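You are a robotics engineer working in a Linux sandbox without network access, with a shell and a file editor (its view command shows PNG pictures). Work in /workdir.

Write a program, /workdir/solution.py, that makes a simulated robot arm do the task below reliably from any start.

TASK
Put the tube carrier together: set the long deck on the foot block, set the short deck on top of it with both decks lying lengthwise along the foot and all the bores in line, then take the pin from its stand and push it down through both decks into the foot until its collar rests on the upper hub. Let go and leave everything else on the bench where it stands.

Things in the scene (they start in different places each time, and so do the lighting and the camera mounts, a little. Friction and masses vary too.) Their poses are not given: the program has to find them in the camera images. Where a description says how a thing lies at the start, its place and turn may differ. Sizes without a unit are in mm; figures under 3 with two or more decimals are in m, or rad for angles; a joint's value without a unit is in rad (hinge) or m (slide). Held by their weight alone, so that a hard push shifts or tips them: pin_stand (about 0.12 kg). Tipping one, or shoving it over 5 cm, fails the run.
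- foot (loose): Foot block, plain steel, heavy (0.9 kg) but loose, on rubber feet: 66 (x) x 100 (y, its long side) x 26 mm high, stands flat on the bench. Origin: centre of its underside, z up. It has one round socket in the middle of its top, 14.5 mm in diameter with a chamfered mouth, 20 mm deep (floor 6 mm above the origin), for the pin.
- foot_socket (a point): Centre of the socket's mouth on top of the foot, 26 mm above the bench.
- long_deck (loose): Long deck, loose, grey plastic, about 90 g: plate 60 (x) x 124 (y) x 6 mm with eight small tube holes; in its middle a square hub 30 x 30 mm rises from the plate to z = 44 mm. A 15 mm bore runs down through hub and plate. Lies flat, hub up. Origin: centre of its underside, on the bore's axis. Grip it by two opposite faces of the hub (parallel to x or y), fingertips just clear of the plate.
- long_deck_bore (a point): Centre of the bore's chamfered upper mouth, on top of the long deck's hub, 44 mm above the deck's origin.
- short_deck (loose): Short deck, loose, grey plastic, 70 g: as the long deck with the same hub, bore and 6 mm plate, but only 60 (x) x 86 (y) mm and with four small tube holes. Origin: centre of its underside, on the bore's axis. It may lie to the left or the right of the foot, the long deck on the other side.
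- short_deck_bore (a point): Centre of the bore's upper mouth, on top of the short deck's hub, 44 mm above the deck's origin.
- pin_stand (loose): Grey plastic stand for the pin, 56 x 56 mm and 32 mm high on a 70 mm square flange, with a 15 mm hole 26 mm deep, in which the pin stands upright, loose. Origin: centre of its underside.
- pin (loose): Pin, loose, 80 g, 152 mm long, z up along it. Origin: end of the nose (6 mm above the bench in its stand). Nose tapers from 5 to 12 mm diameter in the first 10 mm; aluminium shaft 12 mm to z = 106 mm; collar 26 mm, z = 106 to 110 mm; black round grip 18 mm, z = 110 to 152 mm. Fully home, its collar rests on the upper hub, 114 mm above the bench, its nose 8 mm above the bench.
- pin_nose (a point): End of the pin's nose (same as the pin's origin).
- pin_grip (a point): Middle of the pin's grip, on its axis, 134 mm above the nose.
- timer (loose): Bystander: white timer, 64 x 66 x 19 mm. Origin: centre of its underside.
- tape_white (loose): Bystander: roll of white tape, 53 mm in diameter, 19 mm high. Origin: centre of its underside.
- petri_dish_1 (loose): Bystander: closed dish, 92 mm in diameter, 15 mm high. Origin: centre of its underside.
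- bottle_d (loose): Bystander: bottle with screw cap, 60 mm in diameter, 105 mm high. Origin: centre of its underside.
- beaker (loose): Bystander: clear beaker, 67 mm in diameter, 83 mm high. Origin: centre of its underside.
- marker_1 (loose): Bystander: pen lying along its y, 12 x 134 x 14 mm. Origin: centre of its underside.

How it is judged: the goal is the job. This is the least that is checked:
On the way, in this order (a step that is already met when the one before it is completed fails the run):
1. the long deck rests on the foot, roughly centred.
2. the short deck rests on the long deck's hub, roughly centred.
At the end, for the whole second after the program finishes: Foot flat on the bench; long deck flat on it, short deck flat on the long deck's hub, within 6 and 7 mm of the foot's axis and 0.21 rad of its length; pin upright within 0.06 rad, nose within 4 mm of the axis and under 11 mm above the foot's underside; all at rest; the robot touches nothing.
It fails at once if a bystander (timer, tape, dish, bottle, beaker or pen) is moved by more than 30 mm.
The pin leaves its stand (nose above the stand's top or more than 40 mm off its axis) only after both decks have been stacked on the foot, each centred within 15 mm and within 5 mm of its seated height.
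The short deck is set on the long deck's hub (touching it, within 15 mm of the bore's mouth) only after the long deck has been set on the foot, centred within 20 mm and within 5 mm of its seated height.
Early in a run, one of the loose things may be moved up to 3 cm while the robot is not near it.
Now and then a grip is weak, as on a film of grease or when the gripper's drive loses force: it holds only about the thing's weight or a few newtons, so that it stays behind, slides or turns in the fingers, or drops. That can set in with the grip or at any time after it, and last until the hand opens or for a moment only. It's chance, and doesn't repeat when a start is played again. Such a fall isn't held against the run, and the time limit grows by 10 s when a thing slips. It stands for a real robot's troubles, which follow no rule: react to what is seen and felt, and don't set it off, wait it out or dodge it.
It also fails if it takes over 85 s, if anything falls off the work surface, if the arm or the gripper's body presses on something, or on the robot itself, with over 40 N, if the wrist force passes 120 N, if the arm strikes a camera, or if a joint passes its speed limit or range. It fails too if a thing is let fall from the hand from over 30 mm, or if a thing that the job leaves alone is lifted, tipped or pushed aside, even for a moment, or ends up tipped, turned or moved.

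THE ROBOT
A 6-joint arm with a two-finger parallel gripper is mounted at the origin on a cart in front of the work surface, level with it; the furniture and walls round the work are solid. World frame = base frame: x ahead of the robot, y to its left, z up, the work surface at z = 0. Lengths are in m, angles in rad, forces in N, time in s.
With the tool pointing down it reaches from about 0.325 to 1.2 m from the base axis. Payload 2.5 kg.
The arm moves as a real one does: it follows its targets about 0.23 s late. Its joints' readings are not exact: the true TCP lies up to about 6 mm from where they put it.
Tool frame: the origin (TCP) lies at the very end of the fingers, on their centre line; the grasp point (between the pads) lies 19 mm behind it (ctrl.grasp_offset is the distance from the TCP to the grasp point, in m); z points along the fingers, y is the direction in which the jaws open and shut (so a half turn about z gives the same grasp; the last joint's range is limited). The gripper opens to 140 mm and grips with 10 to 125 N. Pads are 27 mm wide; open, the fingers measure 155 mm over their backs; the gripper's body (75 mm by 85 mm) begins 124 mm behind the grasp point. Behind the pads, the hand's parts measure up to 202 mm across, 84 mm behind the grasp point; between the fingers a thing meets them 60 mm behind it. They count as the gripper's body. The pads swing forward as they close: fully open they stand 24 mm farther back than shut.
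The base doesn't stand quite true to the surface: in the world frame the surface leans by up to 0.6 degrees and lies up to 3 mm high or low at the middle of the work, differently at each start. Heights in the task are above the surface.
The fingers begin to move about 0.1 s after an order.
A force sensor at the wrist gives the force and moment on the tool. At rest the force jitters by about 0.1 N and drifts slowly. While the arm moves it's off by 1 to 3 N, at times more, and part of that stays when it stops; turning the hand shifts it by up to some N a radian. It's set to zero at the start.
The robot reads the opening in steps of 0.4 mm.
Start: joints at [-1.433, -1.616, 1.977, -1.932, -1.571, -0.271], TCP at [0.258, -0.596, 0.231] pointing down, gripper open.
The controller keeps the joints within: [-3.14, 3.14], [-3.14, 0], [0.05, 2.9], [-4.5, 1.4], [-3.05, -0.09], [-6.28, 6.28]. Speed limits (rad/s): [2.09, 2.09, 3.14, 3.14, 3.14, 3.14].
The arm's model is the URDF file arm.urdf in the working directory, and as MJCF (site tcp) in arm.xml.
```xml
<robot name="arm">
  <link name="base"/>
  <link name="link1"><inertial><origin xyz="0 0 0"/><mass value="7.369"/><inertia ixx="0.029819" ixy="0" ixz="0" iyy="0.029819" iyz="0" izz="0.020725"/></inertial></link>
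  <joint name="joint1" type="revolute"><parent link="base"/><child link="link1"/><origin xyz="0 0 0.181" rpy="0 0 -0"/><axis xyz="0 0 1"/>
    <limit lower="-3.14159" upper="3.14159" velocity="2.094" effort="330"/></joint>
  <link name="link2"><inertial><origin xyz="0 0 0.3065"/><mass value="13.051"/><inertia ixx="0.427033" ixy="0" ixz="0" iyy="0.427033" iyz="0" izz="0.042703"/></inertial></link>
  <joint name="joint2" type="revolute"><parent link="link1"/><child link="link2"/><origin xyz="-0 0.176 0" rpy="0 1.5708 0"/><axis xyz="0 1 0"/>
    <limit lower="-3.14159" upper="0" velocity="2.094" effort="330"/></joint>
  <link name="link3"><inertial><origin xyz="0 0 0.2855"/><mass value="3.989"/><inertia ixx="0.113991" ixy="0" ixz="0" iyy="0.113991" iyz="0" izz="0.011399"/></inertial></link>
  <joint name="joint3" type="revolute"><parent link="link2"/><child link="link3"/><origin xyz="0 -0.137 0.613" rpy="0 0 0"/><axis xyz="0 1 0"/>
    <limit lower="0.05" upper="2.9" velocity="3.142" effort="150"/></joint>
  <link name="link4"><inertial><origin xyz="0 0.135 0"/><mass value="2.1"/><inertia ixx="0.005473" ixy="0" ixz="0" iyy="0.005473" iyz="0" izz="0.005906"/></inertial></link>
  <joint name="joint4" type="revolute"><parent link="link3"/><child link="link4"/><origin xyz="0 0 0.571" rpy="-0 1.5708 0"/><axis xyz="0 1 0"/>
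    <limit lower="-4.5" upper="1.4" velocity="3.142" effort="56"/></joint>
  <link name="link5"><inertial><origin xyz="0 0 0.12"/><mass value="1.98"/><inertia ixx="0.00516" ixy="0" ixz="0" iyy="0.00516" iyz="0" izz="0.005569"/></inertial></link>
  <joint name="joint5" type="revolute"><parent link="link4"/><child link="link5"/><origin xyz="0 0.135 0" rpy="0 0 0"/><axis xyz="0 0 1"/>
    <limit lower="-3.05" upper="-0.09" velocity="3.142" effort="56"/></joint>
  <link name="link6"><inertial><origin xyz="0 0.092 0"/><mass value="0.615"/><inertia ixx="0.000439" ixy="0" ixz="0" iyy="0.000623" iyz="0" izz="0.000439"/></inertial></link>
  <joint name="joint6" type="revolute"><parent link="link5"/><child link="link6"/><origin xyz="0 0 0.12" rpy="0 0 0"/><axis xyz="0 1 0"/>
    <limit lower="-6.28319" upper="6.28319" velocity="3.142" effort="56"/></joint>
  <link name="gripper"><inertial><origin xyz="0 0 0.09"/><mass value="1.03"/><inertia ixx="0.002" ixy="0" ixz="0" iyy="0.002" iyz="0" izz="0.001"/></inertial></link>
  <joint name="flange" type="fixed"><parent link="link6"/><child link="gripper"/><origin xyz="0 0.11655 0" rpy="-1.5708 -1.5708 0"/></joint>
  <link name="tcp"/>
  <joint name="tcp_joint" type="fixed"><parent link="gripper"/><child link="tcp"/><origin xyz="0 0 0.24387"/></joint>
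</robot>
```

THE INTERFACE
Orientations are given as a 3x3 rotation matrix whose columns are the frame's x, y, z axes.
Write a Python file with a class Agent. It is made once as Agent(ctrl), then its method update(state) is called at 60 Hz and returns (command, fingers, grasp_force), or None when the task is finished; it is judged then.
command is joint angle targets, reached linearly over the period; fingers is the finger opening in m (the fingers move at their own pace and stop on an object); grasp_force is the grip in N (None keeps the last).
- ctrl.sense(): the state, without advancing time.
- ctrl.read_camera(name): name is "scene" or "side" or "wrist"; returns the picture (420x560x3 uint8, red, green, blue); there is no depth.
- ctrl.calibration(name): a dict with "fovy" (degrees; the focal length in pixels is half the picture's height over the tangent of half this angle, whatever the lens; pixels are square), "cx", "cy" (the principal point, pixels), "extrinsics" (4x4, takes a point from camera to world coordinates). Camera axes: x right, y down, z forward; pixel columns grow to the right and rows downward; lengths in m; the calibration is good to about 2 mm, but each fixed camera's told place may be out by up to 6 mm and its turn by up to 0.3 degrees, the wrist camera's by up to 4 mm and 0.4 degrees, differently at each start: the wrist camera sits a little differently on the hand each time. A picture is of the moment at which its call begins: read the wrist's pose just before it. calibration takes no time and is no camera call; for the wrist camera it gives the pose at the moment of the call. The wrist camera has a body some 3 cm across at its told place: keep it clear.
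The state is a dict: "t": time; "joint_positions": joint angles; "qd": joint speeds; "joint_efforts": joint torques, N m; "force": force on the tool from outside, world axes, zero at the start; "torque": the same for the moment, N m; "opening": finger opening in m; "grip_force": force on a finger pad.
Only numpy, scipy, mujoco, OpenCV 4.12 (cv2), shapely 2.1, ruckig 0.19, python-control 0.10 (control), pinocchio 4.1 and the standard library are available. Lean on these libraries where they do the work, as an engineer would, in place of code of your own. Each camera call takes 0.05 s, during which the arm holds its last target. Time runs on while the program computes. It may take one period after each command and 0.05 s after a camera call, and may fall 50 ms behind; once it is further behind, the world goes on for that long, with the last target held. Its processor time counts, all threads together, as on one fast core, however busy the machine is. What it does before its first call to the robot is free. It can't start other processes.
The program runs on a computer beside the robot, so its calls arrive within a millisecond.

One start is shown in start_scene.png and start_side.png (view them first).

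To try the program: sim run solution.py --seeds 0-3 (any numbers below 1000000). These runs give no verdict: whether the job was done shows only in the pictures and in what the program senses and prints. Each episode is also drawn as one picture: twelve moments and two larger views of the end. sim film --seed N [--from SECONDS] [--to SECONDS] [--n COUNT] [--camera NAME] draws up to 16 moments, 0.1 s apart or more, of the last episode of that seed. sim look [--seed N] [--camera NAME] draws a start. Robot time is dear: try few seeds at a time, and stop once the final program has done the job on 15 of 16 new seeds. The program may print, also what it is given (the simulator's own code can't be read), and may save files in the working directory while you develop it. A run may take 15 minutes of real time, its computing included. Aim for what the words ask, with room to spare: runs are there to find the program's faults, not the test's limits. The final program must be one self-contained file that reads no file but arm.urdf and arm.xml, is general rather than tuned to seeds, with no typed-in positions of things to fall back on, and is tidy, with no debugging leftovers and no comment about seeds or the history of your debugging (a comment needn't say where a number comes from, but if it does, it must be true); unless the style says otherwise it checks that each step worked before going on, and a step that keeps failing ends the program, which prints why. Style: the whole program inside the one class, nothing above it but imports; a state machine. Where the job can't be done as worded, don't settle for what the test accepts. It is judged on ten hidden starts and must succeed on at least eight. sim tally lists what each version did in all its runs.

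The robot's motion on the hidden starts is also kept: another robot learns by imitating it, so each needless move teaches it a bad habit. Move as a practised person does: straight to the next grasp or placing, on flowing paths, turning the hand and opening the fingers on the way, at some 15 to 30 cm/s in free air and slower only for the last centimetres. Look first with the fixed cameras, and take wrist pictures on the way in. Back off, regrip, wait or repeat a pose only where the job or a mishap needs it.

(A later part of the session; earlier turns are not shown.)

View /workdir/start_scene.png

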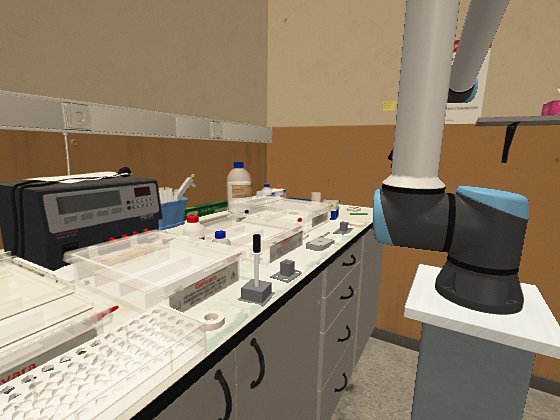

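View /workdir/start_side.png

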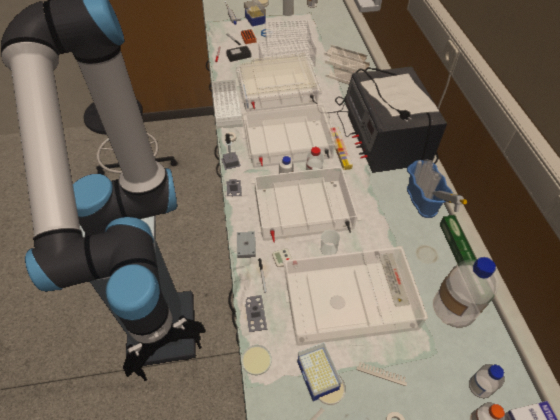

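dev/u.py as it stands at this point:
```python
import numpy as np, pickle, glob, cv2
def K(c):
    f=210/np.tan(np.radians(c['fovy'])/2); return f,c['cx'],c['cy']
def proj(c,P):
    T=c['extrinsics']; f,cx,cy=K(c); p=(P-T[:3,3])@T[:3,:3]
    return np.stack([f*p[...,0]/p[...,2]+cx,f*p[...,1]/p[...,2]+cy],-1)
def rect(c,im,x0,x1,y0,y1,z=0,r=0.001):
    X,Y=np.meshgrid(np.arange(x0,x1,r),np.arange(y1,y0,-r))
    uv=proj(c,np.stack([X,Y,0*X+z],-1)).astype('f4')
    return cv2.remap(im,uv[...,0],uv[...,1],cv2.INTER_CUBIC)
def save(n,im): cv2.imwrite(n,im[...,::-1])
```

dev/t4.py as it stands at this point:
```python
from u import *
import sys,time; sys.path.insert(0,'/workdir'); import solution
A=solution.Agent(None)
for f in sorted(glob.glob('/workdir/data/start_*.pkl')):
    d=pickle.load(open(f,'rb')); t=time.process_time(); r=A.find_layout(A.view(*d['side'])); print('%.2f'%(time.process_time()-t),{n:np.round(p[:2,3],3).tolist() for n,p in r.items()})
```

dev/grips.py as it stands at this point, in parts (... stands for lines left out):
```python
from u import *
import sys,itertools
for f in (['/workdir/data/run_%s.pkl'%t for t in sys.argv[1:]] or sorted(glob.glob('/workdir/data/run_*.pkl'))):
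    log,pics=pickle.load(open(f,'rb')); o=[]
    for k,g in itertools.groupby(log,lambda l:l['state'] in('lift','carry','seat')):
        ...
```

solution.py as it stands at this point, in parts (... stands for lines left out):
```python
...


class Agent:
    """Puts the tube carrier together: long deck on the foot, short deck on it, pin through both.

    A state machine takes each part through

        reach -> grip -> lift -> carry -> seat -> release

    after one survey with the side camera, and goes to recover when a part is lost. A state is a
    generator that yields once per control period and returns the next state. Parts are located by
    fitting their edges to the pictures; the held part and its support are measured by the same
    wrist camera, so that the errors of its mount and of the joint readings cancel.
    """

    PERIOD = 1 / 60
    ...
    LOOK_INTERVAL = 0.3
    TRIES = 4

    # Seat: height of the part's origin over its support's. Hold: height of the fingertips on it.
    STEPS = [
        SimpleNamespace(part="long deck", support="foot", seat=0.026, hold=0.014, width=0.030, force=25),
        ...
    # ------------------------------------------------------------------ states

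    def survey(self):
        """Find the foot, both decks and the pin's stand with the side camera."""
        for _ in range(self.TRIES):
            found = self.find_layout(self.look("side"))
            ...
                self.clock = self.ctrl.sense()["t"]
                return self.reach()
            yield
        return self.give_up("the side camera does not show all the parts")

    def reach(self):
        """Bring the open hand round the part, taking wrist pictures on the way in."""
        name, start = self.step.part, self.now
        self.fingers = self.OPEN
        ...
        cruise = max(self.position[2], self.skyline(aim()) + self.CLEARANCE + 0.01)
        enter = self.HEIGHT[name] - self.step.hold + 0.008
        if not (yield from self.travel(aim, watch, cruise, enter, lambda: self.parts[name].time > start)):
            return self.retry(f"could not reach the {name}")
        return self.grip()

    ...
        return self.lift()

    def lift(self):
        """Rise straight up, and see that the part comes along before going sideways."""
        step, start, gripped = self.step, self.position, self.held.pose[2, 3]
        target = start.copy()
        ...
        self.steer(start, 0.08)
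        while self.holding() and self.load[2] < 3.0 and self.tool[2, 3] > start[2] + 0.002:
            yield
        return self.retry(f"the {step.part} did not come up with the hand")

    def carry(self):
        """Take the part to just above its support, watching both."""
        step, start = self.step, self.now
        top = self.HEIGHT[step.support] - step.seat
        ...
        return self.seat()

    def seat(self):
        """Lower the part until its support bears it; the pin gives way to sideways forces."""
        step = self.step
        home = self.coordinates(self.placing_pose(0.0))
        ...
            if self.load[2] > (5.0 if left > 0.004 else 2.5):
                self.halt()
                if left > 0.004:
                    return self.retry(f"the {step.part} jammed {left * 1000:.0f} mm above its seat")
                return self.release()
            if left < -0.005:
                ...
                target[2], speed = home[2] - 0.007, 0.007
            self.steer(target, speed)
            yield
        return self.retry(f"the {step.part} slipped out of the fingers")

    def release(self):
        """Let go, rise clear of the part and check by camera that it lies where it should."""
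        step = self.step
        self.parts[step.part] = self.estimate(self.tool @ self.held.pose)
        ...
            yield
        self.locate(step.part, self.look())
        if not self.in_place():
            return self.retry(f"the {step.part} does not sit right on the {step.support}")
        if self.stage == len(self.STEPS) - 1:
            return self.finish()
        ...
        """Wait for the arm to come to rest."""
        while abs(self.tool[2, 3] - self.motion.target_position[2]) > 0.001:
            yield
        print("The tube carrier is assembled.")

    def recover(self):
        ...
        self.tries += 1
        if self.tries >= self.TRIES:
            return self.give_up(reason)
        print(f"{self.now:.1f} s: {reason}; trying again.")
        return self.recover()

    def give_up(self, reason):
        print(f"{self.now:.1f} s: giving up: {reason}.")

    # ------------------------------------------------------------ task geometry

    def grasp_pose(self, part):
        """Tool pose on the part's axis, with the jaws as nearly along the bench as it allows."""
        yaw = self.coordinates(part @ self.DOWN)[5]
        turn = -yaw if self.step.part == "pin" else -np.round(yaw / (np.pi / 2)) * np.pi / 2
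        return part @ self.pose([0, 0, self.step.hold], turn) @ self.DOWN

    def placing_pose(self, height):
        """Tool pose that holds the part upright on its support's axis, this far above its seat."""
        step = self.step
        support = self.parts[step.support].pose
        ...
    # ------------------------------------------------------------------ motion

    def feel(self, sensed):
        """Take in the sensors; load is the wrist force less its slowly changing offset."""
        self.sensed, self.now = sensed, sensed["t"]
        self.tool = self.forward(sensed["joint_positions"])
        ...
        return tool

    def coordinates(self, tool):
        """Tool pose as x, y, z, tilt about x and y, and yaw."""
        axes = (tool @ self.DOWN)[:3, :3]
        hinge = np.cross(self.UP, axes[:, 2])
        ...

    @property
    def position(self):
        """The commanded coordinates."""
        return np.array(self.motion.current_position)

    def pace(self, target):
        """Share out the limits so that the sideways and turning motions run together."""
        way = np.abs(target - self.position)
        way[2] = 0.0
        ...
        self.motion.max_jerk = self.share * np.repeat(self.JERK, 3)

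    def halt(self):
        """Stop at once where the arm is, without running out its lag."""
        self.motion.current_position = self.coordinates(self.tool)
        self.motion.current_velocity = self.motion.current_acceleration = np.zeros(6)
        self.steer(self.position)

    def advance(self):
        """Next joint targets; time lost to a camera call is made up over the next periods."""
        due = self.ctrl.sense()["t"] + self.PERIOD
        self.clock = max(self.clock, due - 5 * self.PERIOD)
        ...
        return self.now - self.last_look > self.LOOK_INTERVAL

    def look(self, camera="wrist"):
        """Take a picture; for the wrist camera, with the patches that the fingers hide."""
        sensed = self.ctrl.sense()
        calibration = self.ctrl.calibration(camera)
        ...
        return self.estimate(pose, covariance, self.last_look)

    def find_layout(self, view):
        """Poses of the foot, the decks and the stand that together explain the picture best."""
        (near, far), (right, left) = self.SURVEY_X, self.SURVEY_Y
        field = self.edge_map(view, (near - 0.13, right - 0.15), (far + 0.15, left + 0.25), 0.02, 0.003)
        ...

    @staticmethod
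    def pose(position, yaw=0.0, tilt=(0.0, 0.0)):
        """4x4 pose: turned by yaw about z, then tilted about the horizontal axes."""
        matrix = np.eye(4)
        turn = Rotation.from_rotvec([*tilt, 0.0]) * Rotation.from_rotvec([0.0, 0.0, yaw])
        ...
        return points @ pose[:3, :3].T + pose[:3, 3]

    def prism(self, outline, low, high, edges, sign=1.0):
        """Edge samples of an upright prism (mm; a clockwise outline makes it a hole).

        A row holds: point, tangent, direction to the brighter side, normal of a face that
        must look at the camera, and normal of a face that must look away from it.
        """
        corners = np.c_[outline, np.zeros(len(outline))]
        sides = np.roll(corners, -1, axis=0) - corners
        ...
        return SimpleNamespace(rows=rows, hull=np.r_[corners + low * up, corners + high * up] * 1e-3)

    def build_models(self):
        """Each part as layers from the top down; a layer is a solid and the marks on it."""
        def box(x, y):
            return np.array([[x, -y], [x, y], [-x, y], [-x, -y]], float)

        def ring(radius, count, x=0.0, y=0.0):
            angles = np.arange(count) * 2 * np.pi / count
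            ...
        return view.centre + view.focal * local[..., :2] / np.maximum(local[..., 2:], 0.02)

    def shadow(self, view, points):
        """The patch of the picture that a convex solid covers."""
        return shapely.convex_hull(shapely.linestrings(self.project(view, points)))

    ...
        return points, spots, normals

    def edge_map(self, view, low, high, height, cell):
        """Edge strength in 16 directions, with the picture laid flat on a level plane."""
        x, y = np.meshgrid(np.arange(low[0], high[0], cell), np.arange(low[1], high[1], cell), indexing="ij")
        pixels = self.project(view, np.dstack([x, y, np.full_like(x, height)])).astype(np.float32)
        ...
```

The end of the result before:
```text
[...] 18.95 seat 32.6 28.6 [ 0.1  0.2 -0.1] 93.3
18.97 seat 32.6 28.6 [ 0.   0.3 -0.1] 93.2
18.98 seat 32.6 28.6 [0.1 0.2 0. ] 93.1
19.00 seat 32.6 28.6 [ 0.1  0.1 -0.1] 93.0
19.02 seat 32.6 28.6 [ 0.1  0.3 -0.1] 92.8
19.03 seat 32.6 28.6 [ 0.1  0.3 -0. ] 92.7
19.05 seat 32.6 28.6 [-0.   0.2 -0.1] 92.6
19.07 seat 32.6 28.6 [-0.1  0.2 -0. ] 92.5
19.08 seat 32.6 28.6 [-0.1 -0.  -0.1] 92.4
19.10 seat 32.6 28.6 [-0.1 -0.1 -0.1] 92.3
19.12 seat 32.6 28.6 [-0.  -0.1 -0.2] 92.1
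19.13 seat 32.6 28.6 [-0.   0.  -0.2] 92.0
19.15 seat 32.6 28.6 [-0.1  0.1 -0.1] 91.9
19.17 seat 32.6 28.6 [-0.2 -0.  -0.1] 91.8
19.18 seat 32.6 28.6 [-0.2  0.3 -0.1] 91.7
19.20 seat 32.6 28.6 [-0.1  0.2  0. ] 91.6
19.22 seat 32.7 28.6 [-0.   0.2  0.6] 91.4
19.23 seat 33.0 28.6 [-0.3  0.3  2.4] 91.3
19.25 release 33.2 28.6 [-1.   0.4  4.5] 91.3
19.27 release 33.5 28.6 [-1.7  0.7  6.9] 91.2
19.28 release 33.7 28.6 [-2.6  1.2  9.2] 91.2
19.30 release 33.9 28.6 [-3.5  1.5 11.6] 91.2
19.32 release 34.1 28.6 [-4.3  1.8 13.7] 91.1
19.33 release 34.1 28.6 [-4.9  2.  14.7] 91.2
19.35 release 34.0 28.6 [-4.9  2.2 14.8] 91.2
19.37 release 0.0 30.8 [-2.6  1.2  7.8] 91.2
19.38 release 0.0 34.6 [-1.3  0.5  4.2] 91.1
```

```bash
cd /workdir; cat > solution.py <<'E'
import itertools
from types import SimpleNamespace

import cv2
import mujoco
import numpy as np
import ruckig
import shapely
from scipy.spatial.transform import Rotation


class Agent:
    """Puts the tube carrier together: long deck on the foot, short deck on it, pin through both.

    After a survey with the side camera, a state machine takes each part through

        reach -> grip -> lift -> carry -> seat -> release

    and goes to recover when a check fails. A state is a generator that yields once per control
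    period and returns the next state, or None at the end. Parts are located by fitting their
    edges to the pictures. The held part and its support are measured by the same wrist camera,
    so the errors of its mount and of the joint readings largely cancel.
    """

    PERIOD = 1 / 60
    UP = np.array([0.0, 0.0, 1.0])
    DOWN = np.diag([1.0, -1.0, -1.0, 1.0])  # the tool's frame when the hand points down
    SURVEY_X, SURVEY_Y = (0.41, 0.63), (-0.6, 0.6)  # searched strip along the bench's front
    PAPER = 0.004  # the bench paper hides about this much of whatever stands on it

    # Limits on the coordinates x, y, z, tilt about x and y, and yaw.
    SPEED = np.repeat([0.26, 1.2], 3)
    ACCELERATION = np.repeat([0.7, 3.5], 3)
    JERK = np.repeat([5.0, 25.0], 3)
    CLEARANCE = 0.018
    OPEN = 0.052
    GRIP_FORCE = 25.0
    LOOK_INTERVAL = 0.3
    GOOD_FIT = 0.55  # share of a model's edges that a picture must show
    TRIES = 4

    # seat: height of the part's origin over its support's; hold: height of the fingertips on it.
    STEPS = [SimpleNamespace(part="long deck", support="foot", seat=0.026, hold=0.014, width=0.030),
             SimpleNamespace(part="short deck", support="long deck", seat=0.044, hold=0.014, width=0.030),
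             SimpleNamespace(part="pin", support="short deck", seat=-0.062, hold=0.118, width=0.018)]
    HEIGHT = {"foot": 0.026, "long deck": 0.044, "short deck": 0.044, "stand": 0.032, "pin": 0.152}

    def __init__(self, ctrl):
        cv2.setNumThreads(1)
        self.ctrl = ctrl
        self.arm = mujoco.MjModel.from_xml_path("arm.xml")
        self.arm_data = mujoco.MjData(self.arm)
        self.models = self.build_models()
        self.planner = ruckig.Ruckig(6)
        self.trajectory = ruckig.Trajectory(6)
        self.motion = ruckig.InputParameter(6)
        self.motion.synchronization = ruckig.Synchronization.No
        self.share = np.ones(6)  # of the limits, for each coordinate
        self.joints = None  # commanded
        self.clock = 0.0  # time that the commanded motion has reached
        self.fingers = self.OPEN
        self.force, self.force_offset = np.zeros(3), np.zeros(3)
        self.parts = {}  # name -> estimate of the pose in the world
        self.gripped = self.held = None  # the part's pose in the tool's frame: at first, and now
        self.jaw_centre = 0.0  # tool y at which the wrist camera sees the middle of the jaws
        self.last_look = 0.0
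        self.stage, self.tries = 0, 0
        self.state = self.survey()

    def update(self, sensed):
        self.feel(sensed)
        while self.state is not None:
            try:
                next(self.state)
                return self.advance(), self.fingers, self.GRIP_FORCE
            except StopIteration as transition:
                self.state = transition.value
        return None

    @property
    def step(self):
        return self.STEPS[self.stage]

    # ------------------------------------------------------------------ states

    def survey(self):
        """Find the foot, both decks and the pin's stand with the side camera."""
        for _ in range(self.TRIES):
            layout = self.find_layout(self.look("side"))
            if layout:
                self.parts = {name: self.estimate(pose) for name, pose in layout.items()}
                self.parts["pin"] = self.estimate(layout["stand"] @ self.pose([0, 0, 0.006]))
                self.clock = self.ctrl.sense()["t"]
                return self.reach()
            yield
        return self.give_up("the side camera does not show all the parts")

    def reach(self):
        """Bring the open hand round the part, taking wrist pictures on the way in."""
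        name, start = self.step.part, self.now - self.LOOK_INTERVAL

        def watch():
            way = self.grasp_pose()[:3, 3] - self.tool[:3, 3]
            if self.look_due() and np.hypot(*way[:2]) < 0.2 and way[2] < -0.015:
                self.locate(name, self.look())

        cruise = max(self.position[2], self.skyline(name) + self.CLEARANCE + 0.01)
        enter = self.HEIGHT[name] - self.step.hold + 0.008
        if (yield from self.travel(self.grasp_pose, watch, cruise, enter, lambda: self.parts[name].time > start)):
            return self.grip()
        return self.retry(f"could not reach the {name}")

    def grip(self):
        """Close the fingers, check that they stop on the part, and see how it sits in them."""
        step, deadline = self.step, self.now + 0.6
        self.fingers = 0.0
        while self.now < deadline and self.sensed["grip_force"] < 0.6 * self.GRIP_FORCE:
            yield
        if self.now >= deadline or abs(self.sensed["opening"] - step.width) > 0.003:
            return self.retry(f"the fingers have no proper grip on the {step.part}")
        self.gripped = self.held = np.linalg.inv(self.tool) @ self.parts[step.part].pose
        return self.seat() if step.part == "pin" and self.pin_in_stack() else self.lift()

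    def lift(self):
        """Rise straight up, and see that the part comes along before going sideways."""
        step, start = self.step, self.position
        self.steer(self.raised(self.carrying_height() - start[2]))
        yield
        self.measure_grip(self.look())
        while self.holding() and self.tool[2, 3] < start[2] + (0.016 if step.part == "pin" else 0.007):
            yield
        if self.holding() and self.track_held(self.look()) and self.held[2, 3] < self.gripped[2, 3] + 0.004:
            return self.carry()
        self.steer(start, 0.06)
        while self.holding() and self.load[2] < 4.0 and self.tool[2, 3] > start[2] + 0.002:
            yield
        self.halt()
        return self.retry(f"the {step.part} did not come up with the hand")

    def carry(self):
        """Take the part to just above its support, watching both."""
        step, start = self.step, self.now - self.LOOK_INTERVAL
        hover = self.HEIGHT[step.support] - step.seat + (0.006 if step.part == "pin" else 0.003)

        def watch():
            if self.look_due():
                view = self.look()
                self.track_held(view)
                if np.linalg.norm(self.parts[step.support].pose[:2, 3] - self.tool[:2, 3]) < 0.2:
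                    self.locate(step.support, view)

        if (yield from self.travel(lambda: self.placing_pose(hover), watch, self.carrying_height(), 0.002,
                                   lambda: self.parts[step.support].time > start)):
            return self.seat()
        if not self.holding():
            return self.retry(f"the {step.part} slipped out of the fingers")
        return self.retry(f"could not bring the {step.part} over the {step.support}", self.back_off())

    def seat(self):
        """Lower the part until its support bears it; the pin gives way to sideways forces."""
        step, yielded, weak = self.step, np.zeros(2), False
        while self.holding():
            if weak and self.look_due():
                self.track_held(self.look())
            weak |= self.sensed["grip_force"] < 0.6 * self.GRIP_FORCE
            target = self.coordinates(self.placing_pose(0.0))
            left = self.tool[2, 3] - target[2]
            if self.load[2] > (5.0 if left > 0.004 else 2.5) or left < -0.006:
                self.halt()
                if left > 0.004:
                    yield
                    self.track_held(self.look())
                    left = self.tool[2, 3] - self.placing_pose(0.0)[2, 3]
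                if left > 0.006:
                    return self.retry(f"the {step.part} jammed {left * 1000:.0f} mm above its seat", self.back_off())
                return self.release()
            if step.part == "pin":
                excess = max(0.0, 1 - 2.0 / (np.linalg.norm(self.load[:2]) + 1e-9))
                yielded += 0.001 * excess * self.load[:2] * self.PERIOD
            target[:2] += yielded
            creeping = self.position[2] < target[2] + 0.0018
            target[2] += -0.008 if creeping else 0.0015
            self.steer(target, 0.007 if creeping else 0.1)
            yield
        return self.retry(f"the {step.part} slipped out of the fingers")

    def release(self):
        """Let go, rise clear of the part and check by camera that it lies where it should."""
        step = self.step
        self.parts[step.part] = self.estimate(self.tool @ self.held, time=0.0)
        yield from self.let_go()
        target = self.raised(self.HEIGHT[step.part] - step.hold + self.CLEARANCE + 0.01)
        self.steer(target)
        while self.position[2] < target[2] - 0.022:
            yield
        self.locate(step.part, self.look())
        if self.in_place():
            return self.next_part()
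        return self.retry(f"the {step.part} does not sit right on the {step.support}")

    def finish(self):
        """Let the arm come to rest."""
        while abs(self.tool[2, 3] - self.motion.target_position[2]) > 0.001:
            yield
        print("The tube carrier is assembled.")

    def back_off(self):
        """Draw the held part up from whatever is in its way, for a new approach."""
        target = self.raised(max(0.01, self.carrying_height() - self.position[2]))
        yield from self.move(target, 0.1)
        return self.carry()

    def recover(self):
        """Open the hand and look down on where the part was last known to be."""
        name = self.step.part
        if self.held is not None:
            self.parts[name] = self.estimate(self.tool @ self.held)
        spot = self.parts[name].pose[:3, 3]
        self.steer(self.position + 0.2 * np.array(self.motion.current_velocity))
        yield from self.let_go()
        height = max(self.position[2], self.skyline(name) + self.CLEARANCE + 0.02, 0.11)
        yield from self.move(np.r_[self.motion.target_position[:2], height, self.motion.target_position[3:]])
        for offset in ([0.0, 0.0], [-0.04, 0.0], [-0.02, 0.07], [-0.02, -0.07]):
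            if any(offset):
                yield from self.move(np.r_[spot[:2] + offset, height, 0.0, 0.0, 0.0])
            if self.find_again(name, spot, self.look()):
                return self.next_part() if self.in_place() else self.reach()
        return self.give_up(f"the {name} is not to be found where the hand can take it")

    def next_part(self):
        if self.stage == len(self.STEPS) - 1:
            return self.finish()
        self.stage, self.tries = self.stage + 1, 0
        return self.reach()

    def retry(self, reason, state=None):
        self.tries += 1
        if self.tries >= self.TRIES:
            return self.give_up(reason)
        print(f"{self.now:.1f} s: {reason}; trying again.")
        return state or self.recover()

    def give_up(self, reason):
        print(f"{self.now:.1f} s: giving up: {reason}.")

    # ----------------------------------------------------------- task geometry

    def grasp_pose(self):
        """Tool pose on the part's axis, with the jaws as nearly along the bench as it allows."""
        part = self.parts[self.step.part].pose
        yaw = self.coordinates(part @ self.DOWN)[5]
        turn = -yaw if self.step.part == "pin" else -np.round(yaw / (np.pi / 2)) * np.pi / 2
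        return part @ self.pose([0, 0, self.step.hold], turn) @ self.DOWN @ self.pose([0, -self.jaw_centre, 0])

    def placing_pose(self, height):
        """Tool pose that holds the part upright on its support's axis, this far above its seat."""
        step = self.step
        support = self.parts[step.support].pose
        tool = np.linalg.inv(self.held)
        own = self.coordinates(tool)[5]
        if step.part == "pin":
            yaw = -own
        else:
            yaw = self.coordinates(support @ self.DOWN)[5]
            yaw -= np.round((yaw + own) / np.pi) * np.pi
        return self.pose(support[:3, 3] + (step.seat + height) * self.UP, yaw) @ tool

    def in_place(self):
        """Whether the latest picture shows the part seated on its support."""
        step = self.step
        part = self.parts[step.part]
        offset = np.linalg.inv(self.parts[step.support].pose) @ part.pose
        return (part.time == self.last_look and np.hypot(*offset[:2, 3]) < 0.003
                and abs(offset[2, 3] - step.seat) < 0.006 and offset[2, 2] > np.cos(0.06)
                and (step.part == "pin" or abs(offset[0, 1]) < 0.1))

    def pin_in_stack(self):
        nose = self.parts["pin"].pose[:3, 3] - self.parts["short deck"].pose[:3, 3]
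        return np.hypot(*nose[:2]) < 0.01 and nose[2] < self.HEIGHT["short deck"]

    def carrying_height(self):
        return self.skyline(self.step.support) + self.CLEARANCE + self.held[2, 3]

    def skyline(self, destination):
        """Height of the tallest part on the way to the named one, apart from the one held."""
        way = shapely.LineString([self.position[:2], self.parts[destination].pose[:2, 3]])
        return max(self.apply(part.pose, self.HEIGHT[name] * self.UP)[2] for name, part in self.parts.items()
                   if (self.held is None or name != self.step.part)
                   and way.distance(shapely.Point(part.pose[:2, 3])) < 0.08)

    @staticmethod
    def pose(position, yaw=0.0, tilt=(0.0, 0.0)):
        """4x4 pose: turned by yaw about z, then tilted about the horizontal axes."""
        matrix = np.eye(4)
        matrix[:3, :3] = cv2.Rodrigues(np.array([*tilt, 0.0]))[0] @ cv2.Rodrigues(np.array([0.0, 0.0, yaw]))[0]
        matrix[:3, 3] = position
        return matrix

    @staticmethod
    def apply(pose, points):
        return points @ pose[:3, :3].T + pose[:3, 3]

    def coordinates(self, tool):
        """Tool pose as x, y, z, tilt about x and y, and yaw."""
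        axes = (tool @ self.DOWN)[:3, :3]
        hinge = np.cross(self.UP, axes[:, 2])
        tilt = hinge * np.arctan2(np.linalg.norm(hinge), axes[2, 2]) / (np.linalg.norm(hinge) + 1e-12)
        level = Rotation.from_rotvec(-tilt).apply(axes[:, 0])
        return np.r_[tool[:3, 3], tilt[:2], np.arctan2(level[1], level[0])]

    # ------------------------------------------------------------------ motion

    def feel(self, sensed):
        """Take in the sensors; load is the wrist force less its slowly changing offset."""
        self.sensed, self.now = sensed, sensed["t"]
        self.tool = self.forward(sensed["joint_positions"])
        if self.joints is None:
            self.joints = np.array(sensed["joint_positions"])
            self.halt()
        self.force += 0.5 * (sensed["force"] - self.force)
        self.load = self.force - self.force_offset
        if np.linalg.norm(self.load) < 4.0:
            self.force_offset += 0.02 * self.load

    def forward(self, joints):
        self.arm_data.qpos[:] = joints
        mujoco.mj_kinematics(self.arm, self.arm_data)
        tool = np.eye(4)
        tool[:3, :3] = self.arm_data.site("tcp").xmat.reshape(3, 3)
        tool[:3, 3] = self.arm_data.site("tcp").xpos
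        return tool

    @property
    def position(self):
        """The commanded coordinates."""
        return np.array(self.motion.current_position)

    def raised(self, height):
        return self.position + np.r_[height * self.UP, np.zeros(3)]

    def pace(self, target):
        """Share out the limits so that the sideways and turning motions run together."""
        way = np.abs(target - self.position) / self.SPEED
        share = way / max(np.linalg.norm(way[:2]), np.linalg.norm(way[3:]), 1e-6)
        if target[0] < self.position[0]:
            share[[0, 5]] *= 1.8  # draw back from the trays early
        self.share = np.clip(share, 0.25, 1.0)
        self.share[2] = 1.0

    def steer(self, target, vertical_speed=0.2):
        speed = self.share * self.SPEED
        speed[2] = vertical_speed
        self.motion.target_position = target
        self.motion.max_velocity = speed
        self.motion.max_acceleration = self.share * self.ACCELERATION
        self.motion.max_jerk = self.share * self.JERK

    def halt(self):
        """Stop at once where the arm is, without running out its lag."""
        self.motion.current_position = self.coordinates(self.tool)
        self.motion.current_velocity = self.motion.current_acceleration = np.zeros(6)
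        self.steer(self.position)

    def advance(self):
        """Next joint targets; time lost to a camera call is made up over the next periods."""
        due = self.ctrl.sense()["t"] + self.PERIOD
        self.clock = max(self.clock, due - 5 * self.PERIOD)
        span = min(due - self.clock, 2 * self.PERIOD)
        self.clock += span
        motion = self.motion
        self.planner.calculate(motion, self.trajectory)
        motion.current_position, motion.current_velocity, motion.current_acceleration = self.trajectory.at_time(span)
        position = self.position
        goal = self.pose(position[:3], position[5], position[3:5]) @ self.DOWN
        jacobian = np.zeros((6, 6))
        for _ in range(3):
            tool = self.forward(self.joints)
            mujoco.mj_comPos(self.arm, self.arm_data)
            mujoco.mj_jacSite(self.arm, self.arm_data, jacobian[:3], jacobian[3:], self.arm.site("tcp").id)
            turn = Rotation.from_matrix(goal[:3, :3] @ tool[:3, :3].T).as_rotvec()
            self.joints = self.joints + np.linalg.solve(jacobian, np.r_[goal[:3, 3] - tool[:3, 3], turn])
        return self.joints

    def move(self, target, vertical_speed=0.2):
        """Go to the given coordinates and all but stop there."""
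        self.share, deadline = np.ones(6), self.now + 3.0
        self.steer(target, vertical_speed)
        while np.abs(self.coordinates(self.tool) - target).max() > 0.008 and self.now < deadline:
            yield

    def travel(self, aim, watch, cruise, enter, confirmed):
        """Arc to the tool pose aim(): rise, cross at the cruise height and come down on it.

        The last stretch, of height enter, is vertical and waits for confirmed(). Returns
        whether the hand arrived, without a collision and without losing its part.
        """
        start, target = self.position, self.coordinates(aim())
        above, rising = cruise - target[2], True
        deadline = self.now + 4.0 + np.max(np.abs(target - start) / self.SPEED)
        self.pace(target)
        while self.holding() and self.now < deadline:
            if np.linalg.norm(self.load) > 15.0:
                self.halt()
                break
            watch()
            target, here = self.coordinates(aim()), self.position
            gap = np.linalg.norm(target[:2] - here[:2]) + 0.03 * np.linalg.norm(target[3:] - here[3:])
            if gap > 0.003 or not confirmed():
                above = min(above, enter + 0.3 * np.sqrt(gap) + (0.0 if confirmed() else 0.02))
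                target[2] += max(above, enter)
            elif abs(here[2] - target[2]) < 0.0005:
                miss = np.abs(self.tool[:3, 3] - target[:3])
                if np.hypot(*miss[:2]) < 0.0012 and (self.held is not None or miss[2] < 0.0015):
                    return True
            rising = rising and here[2] < min(cruise - 0.022 - 0.8 * max(gap - 0.11, 0.0), target[2] - 0.002)
            self.steer(np.r_[start[:2], target[2], start[3:]] if rising else target)
            yield
        return False

    def holding(self):
        return self.held is None or self.sensed["opening"] > self.step.width - 0.004

    def let_go(self):
        self.held, self.fingers = None, self.OPEN
        deadline = self.now + 1.0
        while self.sensed["opening"] < self.step.width + 0.004 and self.now < deadline:
            yield

    # ---------------------------------------------------------- finding the parts

    def look_due(self):
        return self.now - self.last_look > self.LOOK_INTERVAL

    def look(self, camera="wrist"):
        """Take a picture; for the wrist camera, with the patches that the fingers hide."""
        sensed = self.ctrl.sense()
        calibration = self.ctrl.calibration(camera)
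        view = self.view(calibration, self.ctrl.read_camera(camera))
        view.tool, self.last_look = self.forward(sensed["joint_positions"]), sensed["t"]
        if camera == "wrist":
            outline = 1e-3 * np.array([(-2, 5), (11, 5), (24, -50), (36, -75), (44, -150), (-12, -150), (-10, -80)])
            for side in (-1, 1):
                finger = [(0.0135, self.jaw_centre + side * (sensed["opening"] / 2 + y), z) for y, z in outline]
                view.hidden.append(self.shadow(view, self.apply(view.tool, np.array(finger))))
        return view

    @staticmethod
    def estimate(pose, covariance=None, time=-1.0):
        """A part's pose, its position's covariance, and when it was seen (negative: only roughly)."""
        return SimpleNamespace(pose=pose, covariance=covariance, time=time)

    def accept(self, name, fit):
        """Take in a fit if it is good: a Kalman update of the position, unless the part has moved."""
        if fit.share < self.GOOD_FIT:
            return False
        old, pose, covariance = self.parts[name], fit.pose, fit.covariance
        if old.covariance is not None and name != "pin":
            known = old.covariance + 0.0003 ** 2 * np.eye(3)
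            change = pose[:3, 3] - old.pose[:3, 3]
            spread = np.linalg.inv(known + covariance)
            if change @ spread @ change < 20:
                pose[:3, 3] = old.pose[:3, 3] + known @ spread @ change
                covariance = known @ spread @ covariance
        self.parts[name] = self.estimate(pose, covariance, self.last_look)
        return True

    def turned(self, pose, widest, spacing):
        return [pose @ self.pose([0, 0, 0], yaw) for yaw in np.radians(np.arange(-widest, widest + 1, spacing))]

    @staticmethod
    def tilts(angles, count):
        headings = np.arange(count) * 2 * np.pi / count
        return [(0.0, 0.0)] + [(a * np.cos(h), a * np.sin(h)) for a in angles for h in headings]

    def find_layout(self, view):
        """Poses of the foot, the decks and the stand that together explain the picture best."""
        (near, far), (right, left) = self.SURVEY_X, self.SURVEY_Y
        field = self.edge_map(view, (near - 0.13, right - 0.15), (far + 0.15, left + 0.25), 0.02, 0.003)
        tiles = [self.pose([(near + far) / 2, y, 0.0]) for y in np.arange(right + 0.1, left, 0.2)]
        options = {}
        for name in ("foot", "long deck", "short deck", "stand"):
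            model, widest = ("stand with pin", 45) if name == "stand" else (name, 90)
            rough = [self.match(model, self.turned(tile, widest, 15), view, field, [(far - near) / 2, 0.1])
                     for tile in tiles]
            rough.sort(key=lambda option: -option.score)
            options[name] = [self.match(model, self.turned(option.pose, 10, 5), view, field, 0.009)
                             for option in rough[:4]]
        layouts = [layout for layout in itertools.product(*options.values())
                   if min(option.score for option in layout) > 0.18
                   and all(np.linalg.norm(a.pose[:2, 3] - b.pose[:2, 3]) > 0.06
                           for a, b in itertools.combinations(layout, 2))]
        best = max(layouts, key=lambda layout: sum(option.score for option in layout), default=[])
        return {name: option.pose for name, option in zip(options, best)}

    def locate(self, name, view):
        """Update a resting part from a wrist picture; it has stayed put unless seen better elsewhere."""
        if name == "pin":
            return self.locate_pin(view)
        old = self.parts[name]
        centre = old.pose[:3, 3]
        field = self.edge_map(view, centre[:2] - 0.13, centre[:2] + 0.13, centre[2] + 0.02, 0.002)
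        found = self.match(name, self.turned(old.pose, 15, 5), view, field, 0.046)
        fit = self.refine(name, found.pose, view, [0.01, 0.01, 0.008, 0.003, 0.003, 0.1])
        if old.time >= 0:
            unmoved = self.refine(name, old.pose, view, [0.003, 0.003, 0.003, 0.002, 0.002, 0.01], ranges=(3, 2, 2))
            if fit.share < max(unmoved.share + 0.1, 0.65):
                fit = unmoved
        return self.accept(name, fit)

    def locate_pin(self, view):
        """In the stack the pin is upright; in its stand it leans any way about the hole's mouth."""
        if self.pin_in_stack():
            fit = self.refine("pin head", self.parts["pin"].pose, view, [0.001, 0.001, 0.008, 0.005, 0.005, 0.001])
            return self.accept("pin", fit)
        self.locate("stand", view)
        if self.parts["stand"].time < 0:
            return False
        mouth = self.parts["stand"].pose[:3, 3] + 0.026 * self.UP
        to_nose = self.pose([0, 0, -0.02])
        field = self.edge_map(view, mouth[:2] - 0.07, mouth[:2] + 0.07, mouth[2] + 0.1, 0.001)
        guesses = [self.pose(mouth, 0.0, tilt) @ to_nose for tilt in self.tilts((0.09, 0.18), 8)]
        head = self.match("pin head", guesses, view, field, 0.009).pose
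        lean = (self.apply(head, 0.12 * self.UP)[:2] - mouth[:2]) / 0.1
        pivot = self.pose(mouth, 0.0, (-lean[1], lean[0]))
        fit = self.refine("pin", pivot @ to_nose, view, [0.001, 0.001, 0.001, 0.05, 0.05, 0.001], pivot)
        return self.accept("pin", fit)

    def find_again(self, name, spot, view):
        """Search widely about a spot for a part that may have fallen."""
        if name == "pin":
            return self.find_pin_again(view)
        step, bench = self.step, self.parts["foot"].pose[2, 3]
        seated = self.parts[step.support].pose @ self.pose([0, 0, step.seat])
        field = self.edge_map(view, seated[:2, 3] - 0.13, seated[:2, 3] + 0.13, seated[2, 3] + 0.02, 0.002)
        found = [self.match(name, self.turned(seated, 90, 10), view, field, 0.03)]
        if step.support == "long deck":  # its hub looks the same as the one sought
            hub = self.apply(self.parts["long deck"].pose, self.models["long deck"].hulls[0])
            elsewhere = SimpleNamespace(**{**vars(view), "hidden": view.hidden + [self.shadow(view, hub).buffer(3)]})
        else:
            elsewhere = view
        field = self.edge_map(elsewhere, spot[:2] - 0.2, spot[:2] + 0.2, bench + 0.03, 0.002)
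        for tilt in self.tilts((0.3,), 8) + [None]:
            lying = (self.pose([*spot[:2], bench + 0.032]) if tilt is None
                     else self.pose([*spot[:2], bench + 0.05 * np.hypot(*tilt)], 0.0, tilt))
            found.append(self.match(name, self.turned(lying, 90, 12), view, field, [0.07, 0.1]))
        fits = [self.refine(name, option.pose, view if option is found[0] else elsewhere,
                            [0.01, 0.01, 0.01, 0.15, 0.15, 0.1], ranges=(7, 5, 3, 3, 2, 2)) for option in found]
        self.parts[name].covariance = None
        return self.accept(name, max(fits, key=lambda fit: fit.share))

    def find_pin_again(self, view):
        """Look for the pin at any depth in the stack, then in its stand."""
        home = self.parts["short deck"].pose @ self.pose([0, 0, self.STEPS[-1].seat])
        fits = [self.refine("pin head", home @ self.pose([0, 0, height]), view,
                            [0.001, 0.001, 0.008, 0.01, 0.01, 0.001]) for height in np.arange(0, 0.1, 0.01)]
        if self.accept("pin", max(fits, key=lambda fit: fit.share)):
            return True
        self.parts["pin"] = self.estimate(self.parts["stand"].pose @ self.pose([0, 0, 0.006]))
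        return self.locate_pin(view)

    def measure_grip(self, view):
        """See where the part sits just after the jaws have centred it."""
        name, pads = self.step.part, view.tool @ self.pose([0, 0, -0.015])
        pose = self.gripped.copy()
        pose[1, 3] = self.jaw_centre
        if name == "pin":  # seen from behind, its depth in the hand cannot be told from a shift
            fit = self.refine(name, view.tool @ pose, view, [0.002, 0.0005, 0.0003, 0.01, 0.01, 0.001], pads)
        else:
            fit = self.refine(name, view.tool @ pose, view, [0.002, 0.004, 0.002, 0.005, 0.01, 0.03], pads,
                              ranges=(8, 5, 3, 2, 2))
        if fit.share > self.GOOD_FIT:
            pose = np.linalg.inv(view.tool) @ fit.pose
            if name != "pin":
                self.jaw_centre = pose[1, 3]
        self.gripped = self.held = pose

    def track_held(self, view):
        """Follow the part as it may slide down or swing between the pads; mark what it hides."""
        name, pads = self.step.part, self.pose([0, 0, -0.015])
        slack = [0.0002, 0.0003, 0.003, 0.005, 0.02, 0.005]
        fit = self.refine(name, view.tool @ self.held, view, slack, view.tool @ pads, ranges=(3, 2, 2))
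        down = view.tool[2, :3] * [-1, 0, -1]
        guesses = [view.tool @ self.pose(slide * down) @ pads @ self.pose([0, 0, 0], 0.0, (0.0, swing))
                   @ np.linalg.inv(pads) @ self.gripped
                   for slide in np.arange(0, 0.03, 0.003) for swing in (0.0, -0.05, 0.05, -0.12, 0.12)]
        centre = view.tool[:3, 3]
        if fit.share < 0.8:
            field = self.edge_map(view, centre[:2] - 0.09, centre[:2] + 0.09, centre[2], 0.0012)
            found = self.match(name, guesses, view, field, 0.0)
            slipped = self.refine(name, found.pose, view, slack, view.tool @ pads)
            fit = slipped if slipped.share > fit.share + 0.1 else fit
        if fit.share > self.GOOD_FIT:
            change = np.linalg.inv(view.tool @ self.held) @ fit.pose
            turn = Rotation.from_matrix(change[:3, :3]).as_rotvec()
            if np.linalg.norm(change[:3, 3]) < 0.002 and np.linalg.norm(turn) < 0.03:  # noise: average it
                change[:3, :3], change[:3, 3] = Rotation.from_rotvec(0.3 * turn).as_matrix(), 0.3 * change[:3, 3]
            self.held = self.held @ change
        for hull in self.models[name].hulls:
            view.hidden.append(self.shadow(view, self.apply(view.tool @ self.held, hull)).buffer(4))
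        return fit.share > self.GOOD_FIT

    # ------------------------------------------------------------- edge models

    def prism(self, outline, low, high, kinds, weight=1.0):
        """Edge samples of an upright prism (mm; a clockwise outline makes it a hole).

        A row holds: point, tangent, direction to the brighter side, normal of a face that must
        look at the camera, normal of a face that must look away from it, and weight.
        """
        corners = np.c_[outline, np.zeros(len(outline))]
        sides = np.roll(corners, -1, axis=0) - corners
        lengths = np.linalg.norm(sides, axis=1)
        normals = np.cross(sides / lengths[:, None], self.UP)
        up, none, rows = self.UP, np.zeros(3), []
        for i, (corner, side, normal) in enumerate(zip(corners, sides, normals)):
            along, before = side / lengths[i], normals[i - 1]
            count = max(1, round(lengths[i] / 4))
            for point in corner + np.outer((np.arange(count) + 0.5) / count, side):
                top, bottom = point + high * up, point + low * up
                samples = {"dark rim": (top, along, normal, none, none),
                           "light rim": (top, along, -normal, none, none),
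                           "far rim": (top, along, normal, none, normal),
                           "near rim": (top, along, up, normal, none),
                           "base": (bottom, along, -up, normal, none)}
                rows += [np.concatenate(samples[kind]) for kind in kinds if kind != "flank"]
            if "flank" in kinds:
                for height in np.arange(high - 3, low + 1, -6):
                    rows.append(np.concatenate((corner + height * up, up, before, normal, before)))
                    rows.append(np.concatenate((corner + height * up, up, normal, before, normal)))
        rows = np.c_[rows, np.full(len(rows), weight)]
        rows[:, :3] *= 1e-3
        return SimpleNamespace(rows=rows, hull=np.r_[corners + low * up, corners + high * up] * 1e-3)

    def build_models(self):
        """Each part as layers from the top down; a layer is a solid and the marks on it.

        Edges that show against any background weigh more in judging a fit.
        """
        def box(x, y):
            return np.array([[x, -y], [x, y], [-x, y], [-x, -y]], float)

        def ring(radius, count, x=0.0, y=0.0):
            angles = np.arange(count) * 2 * np.pi / count
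            outer = radius / np.cos(np.pi / count)
            return np.c_[x + outer * np.cos(angles), y + outer * np.sin(angles)]

        def deck(half_length, hole_rows):
            hub = [self.prism(box(15, 15), 6, 44, ["near rim", "base", "flank"], 3),
                   self.prism(ring(10, 20), 44, 44, ["dark rim"], 3),
                   self.prism(ring(7.5, 28)[::-1], 0, 41.5, ["near rim"], 3)]
            holes = [self.prism(ring(5.9, 8, x, side * y)[::-1], 0, 6, ["far rim", "base"])
                     for x in (-15, 15) for y in hole_rows for side in (-1, 1)]
            return [hub, [self.prism(box(30, half_length), 0, 6, ["far rim", "base"])] + holes]

        def pin(nose):
            return [[self.prism(ring(8.8, 32), nose + 112.5, nose + 149, ["far rim", "base", "flank"], 3)],
                    [self.prism(ring(12.8, 32), nose + 106, nose + 110, ["light rim"])],
                    [self.prism(ring(6, 24), nose + 10, nose + 106, ["base", "flank"])]]

        solid = ["far rim", "near rim", "base", "flank"]
        foot = [[self.prism(box(33, 50), 0, 26, solid),
                 self.prism(ring(7.25, 32)[::-1], 6, 23.5, ["near rim", "base"])]
                + [self.prism(ring(3.5, 8, *bolt), 26, 26, ["dark rim"]) for bolt in box(25, 42)]]
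        stand = [[self.prism(box(28, 28), 0, 32, solid)]]
        parts = {"foot": foot, "long deck": deck(62, (30, 48)), "short deck": deck(43, (30,)),
                 "stand": stand, "stand with pin": pin(6) + stand, "pin": pin(0), "pin head": pin(0)[:2]}
        models = {}
        for name, layers in parts.items():
            rows = [np.vstack([piece.rows for piece in layer]) for layer in layers]
            models[name] = SimpleNamespace(
                rows=np.vstack(rows), hulls=[layer[0].hull for layer in layers],
                layer=np.repeat(np.arange(len(rows)), [len(block) for block in rows]))
        return models

    @staticmethod
    def view(calibration, picture):
        focal = picture.shape[0] / 2 / np.tan(np.radians(calibration["fovy"]) / 2)
        return SimpleNamespace(
            grey=cv2.cvtColor(picture, cv2.COLOR_RGB2GRAY).astype(np.float32), focal=focal,
            centre=np.array([calibration["cx"], calibration["cy"]]), hidden=[],
            axes=calibration["extrinsics"][:3, :3], eye=calibration["extrinsics"][:3, 3])

    @staticmethod
    def project(view, points):
        local = (points - view.eye) @ view.axes
        return view.centre + view.focal * local[..., :2] / np.maximum(local[..., 2:], 0.02)

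    def shadow(self, view, points):
        """The patch of the picture that a convex solid covers."""
        return shapely.convex_hull(shapely.linestrings(self.project(view, points)))

    def edges(self, name, pose, view, chart):
        """The edges that the part shows the camera: world points, charted points and normals, weights."""
        model = self.models[name]
        rays = (view.eye - pose[:3, 3]) @ pose[:3, :3] - model.rows[:, :3]
        facing = ((np.einsum("ij,ij->i", rays, model.rows[:, 9:12]) >= 0)
                  & (np.einsum("ij,ij->i", rays, model.rows[:, 12:15]) <= 0))
        rows, layer = model.rows[facing], model.layer[facing]
        if pose[2, 3] < 0.015 and pose[2, 2] > 0.99:
            rows[:, 2] = np.maximum(rows[:, 2], self.PAPER)
        points = self.apply(pose, rows[:, :3])
        pixels = self.project(view, points)
        seen = np.ones(len(rows), bool)
        for index, hull in enumerate(model.hulls[:-1]):
            seen &= (layer <= index) | ~shapely.contains_xy(self.shadow(view, self.apply(pose, hull)), pixels)
        rows, points = rows[seen], points[seen]
        nudges = 1e-4 * np.stack([0 * points, rows[:, 3:6], rows[:, 6:9]]) @ pose[:3, :3].T
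        spots, ahead, bright = chart(view, points + nudges)
        normals = (ahead - spots)[:, ::-1] * [1, -1]
        normals *= np.sign(np.einsum("ij,ij->i", normals, bright - spots))[:, None]
        normals /= np.linalg.norm(normals, axis=1, keepdims=True) + 1e-12
        return points, spots, normals, rows[:, 15]

    @staticmethod
    def in_sight(view, pixels):
        seen = np.all((pixels > 3) & (pixels < np.array(view.grey.shape[::-1]) - 4), axis=-1)
        for patch in view.hidden:
            shapely.prepare(patch)
            seen &= ~shapely.contains_xy(patch, pixels[..., 0], pixels[..., 1])
        return seen

    def edge_map(self, view, low, high, height, cell):
        """Edge strength in 16 directions, with the picture laid flat on a level plane."""
        x, y = np.meshgrid(np.arange(low[0], high[0], cell), np.arange(low[1], high[1], cell), indexing="ij")
        pixels = self.project(view, np.dstack([x, y, np.full_like(x, height)])).astype(np.float32)
        flat = cv2.remap(view.grey, pixels, None, cv2.INTER_LINEAR, borderMode=cv2.BORDER_REPLICATE)
        flat = cv2.GaussianBlur(np.log(flat + 30), (0, 0), 0.6)
        slope = np.stack([cv2.Sobel(flat, -1, 0, 1), cv2.Sobel(flat, -1, 1, 0)]).reshape(2, -1) / 8
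        size = np.hypot(*slope) + 1e-6
        angles = np.arange(16, dtype=np.float32) * np.pi / 8
        cosine = np.c_[np.cos(angles), np.sin(angles)] @ (slope / size)
        strength = 100 * cosine * cosine * cosine * (self.in_sight(view, pixels).ravel() * size / (size + 0.05))
        return SimpleNamespace(strength=strength.astype(np.int8).reshape(16, *x.shape),
                               low=np.asarray(low), height=height, cell=cell)

    def match(self, name, guesses, view, field, reach):
        """Slide each guessed pose over an edge map, as far as reach; the best pose and its score."""
        def chart(_, points):
            rays = points - view.eye
            flat = view.eye[:2] + rays[..., :2] * (field.height - view.eye[2]) / rays[..., 2:]
            return (flat - field.low) / field.cell

        span = np.round(np.ones(2) * reach / field.cell).astype(int)
        windows = np.lib.stride_tricks.sliding_window_view(field.strength, 2 * span + 1, axis=(1, 2))
        best = SimpleNamespace(score=0.0, pose=guesses[0])
        for guess in guesses:
            _, spots, normals, _ = self.edges(name, guess, view, chart)
            corner = np.round(spots).astype(int) - span
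            inside = np.all((corner >= 0) & (corner < windows.shape[1:3]), axis=1)
            heading = np.round(np.arctan2(normals[:, 1], normals[:, 0]) * 8 / np.pi).astype(int) % 16
            votes = windows[heading[inside], corner[inside, 0], corner[inside, 1]].sum(axis=0, dtype=np.int16)
            score = votes.max() / (100 * (len(spots) + 20))
            if score > best.score:
                shift = np.array(np.unravel_index(votes.argmax(), votes.shape)) - span
                best = SimpleNamespace(score=score, pose=self.pose([*shift * field.cell, 0.0]) @ guess)
        return best

    def refine(self, name, pose, view, slack, frame=None, ranges=(5, 3, 2, 2)):
        """Fit a model to the picture's edges by robust Gauss-Newton steps.

        slack: expected shifts and turns in the given frame (default: level, at the part's origin).
        ranges: how many pixels to search to either side of an edge, round by round.
        A seventh unknown takes up the apparent spread of dark areas into light ones.
        """
        frame = self.pose(pose[:3, 3]) if frame is None else frame
        prior, moved = np.diag(1 / np.r_[slack, 0.3] ** 2), np.zeros(7)
        for reach in ranges:
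            edges = self.edges(name, pose, view, self.project)
            seen = self.in_sight(view, edges[1])
            points, pixels, normals, weights = (column[seen] for column in edges)
            if len(points) < max(25, 0.3 * len(seen)):
                return SimpleNamespace(pose=pose, share=0.0, covariance=None)
            gap, found = self.nearest_edges(view, pixels, normals, reach)
            local = (points - view.eye) @ view.axes
            pull = np.c_[normals, -np.einsum("ij,ij->i", normals, local[:, :2]) / local[:, 2]]
            pull = (pull * view.focal / local[:, 2:]) @ view.axes.T @ frame[:3, :3]
            levers = (points - frame[:3, 3]) @ frame[:3, :3]
            jacobian = np.c_[pull, np.cross(levers, pull), np.ones(len(points))]
            step, moved[6] = np.r_[np.zeros(6), moved[6]], 0.0
            for scale in reach * np.array([0.6, 0.4, 0.25, 0.2]):
                weighted = jacobian.T * found / (1 + ((gap - jacobian @ step) / scale) ** 2) ** 2
                information = weighted @ jacobian + prior
                step = np.linalg.solve(information, weighted @ gap - prior @ moved)
            moved += step
            pose = frame @ self.pose(step[:3], step[5], step[3:5]) @ np.linalg.inv(frame) @ pose
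        share = np.average(found & (np.abs(gap - jacobian @ step) < 0.8), weights=weights)
        return SimpleNamespace(pose=pose, share=share, covariance=np.linalg.inv(information)[:3, :3])

    @staticmethod
    def nearest_edges(view, pixels, normals, reach):
        """Distance along each normal to a step from dark to light, and whether there is one."""
        offsets = np.arange(-reach - 1, reach + 1.1, 0.5)
        lines = (pixels[:, None] + offsets[:, None] * normals[:, None]).astype(np.float32)
        profile = cv2.remap(view.grey, lines, None, cv2.INTER_CUBIC, borderMode=cv2.BORDER_REPLICATE)
        rise = profile[:, 2:] - profile[:, :-2]
        left, middle, right = rise[:, :-2], rise[:, 1:-1], rise[:, 2:]
        peak = (middle >= left) & (middle > right) & (middle > 3 + 0.03 * profile[:, 2:-2])
        merit = peak * np.sqrt(np.abs(middle)) / (1 + (offsets[2:-2] / reach) ** 2)
        at = np.arange(len(pixels)), merit.argmax(axis=1)
        curve = np.minimum(left[at] - 2 * middle[at] + right[at], -1e-3)
        return offsets[2:-2][at[1]] + 0.25 * (left[at] - right[at]) / curve, peak[at]
E
cat > dev/replay.py <<'E'
from u import *
import sys,time,os; os.chdir('/workdir'); sys.path.insert(0,'/workdir'); import solution
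class C:
    def sense(s): return s.q['st']
    def calibration(s,n): return s.q['c']
    def read_camera(s,n): return s.q['im']
class R(solution.Agent):
    def accept(s,n,f): s.out+=' [%s %.2f]'%(n,f.share); return super().accept(n,f)
    def refine(s,*a,**k): r=super().refine(*a,**k); s.sh.append(round(float(r.share),2)); return r
def fmt(A,P): return '%s %s'%(np.round(P[:3,3]*1e3,1).tolist(),np.round(np.degrees(A.coordinates(P@A.DOWN)[3:]),1).tolist())
for tag in sys.argv[1:]:
    log,pics=pickle.load(open('data/run_%s.pkl'%tag,'rb')); c=C(); A=R(c); A.sh=[]; print('=====',tag)
    c.q=pics[0]; L=A.find_layout(A.look('side')); A.parts={n:A.estimate(p) for n,p in L.items()}; A.parts['pin']=A.estimate(L['stand']@A.pose([0,0,.006]))
    T=np.array([l['st']['t'] for l in log]); prev=None
    for q in pics[1:]:
        c.q=q; A.stage=q['stage']; st=A.step; A.out=''; A.sh=[]; t=time.process_time(); v=A.look(); i=np.searchsorted(T,q['t']-1e-6); state=log[max(i-1,0)]['state']
        if q['held'] is not None:
            if A.held is None:
                j=max(k for k in range(i) if log[k]['state']=='grip'); tool=A.forward(log[j]['st']['joint_positions'])
                A.gripped=A.held=np.linalg.inv(tool)@A.parts[st.part].pose; A.measure_grip(v)
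            else: A.track_held(v)
            s='H '+fmt(A,A.DOWN@A.held)
            if np.linalg.norm(A.parts[st.support].pose[:2,3]-v.tool[:2,3])<.2: A.locate(st.support,v); s+=' sup '+fmt(A,A.parts[st.support].pose)
        else:
            if A.held is not None:
                j=max(k for k in range(i) if log[k]['state'] in('seat','lift','carry')); A.parts[st.part]=A.estimate(A.forward(log[j]['st']['joint_positions'])@A.held,time=0.); A.held=None
            if state=='recover': A.find_again(st.part,A.parts[st.part].pose[:3,3],v)
            else: A.locate(st.part,v)
            s=fmt(A,A.parts[st.part].pose)+(' INPLACE' if A.in_place() else '')
        print('%.1f %s %s'%(q['t'],state,st.part),s,A.sh,'%.0fms'%((time.process_time()-t)*1e3))
E
export OMP_NUM_THREADS=1; python dev/t4.py; python dev/replay.py 65592 70732
```

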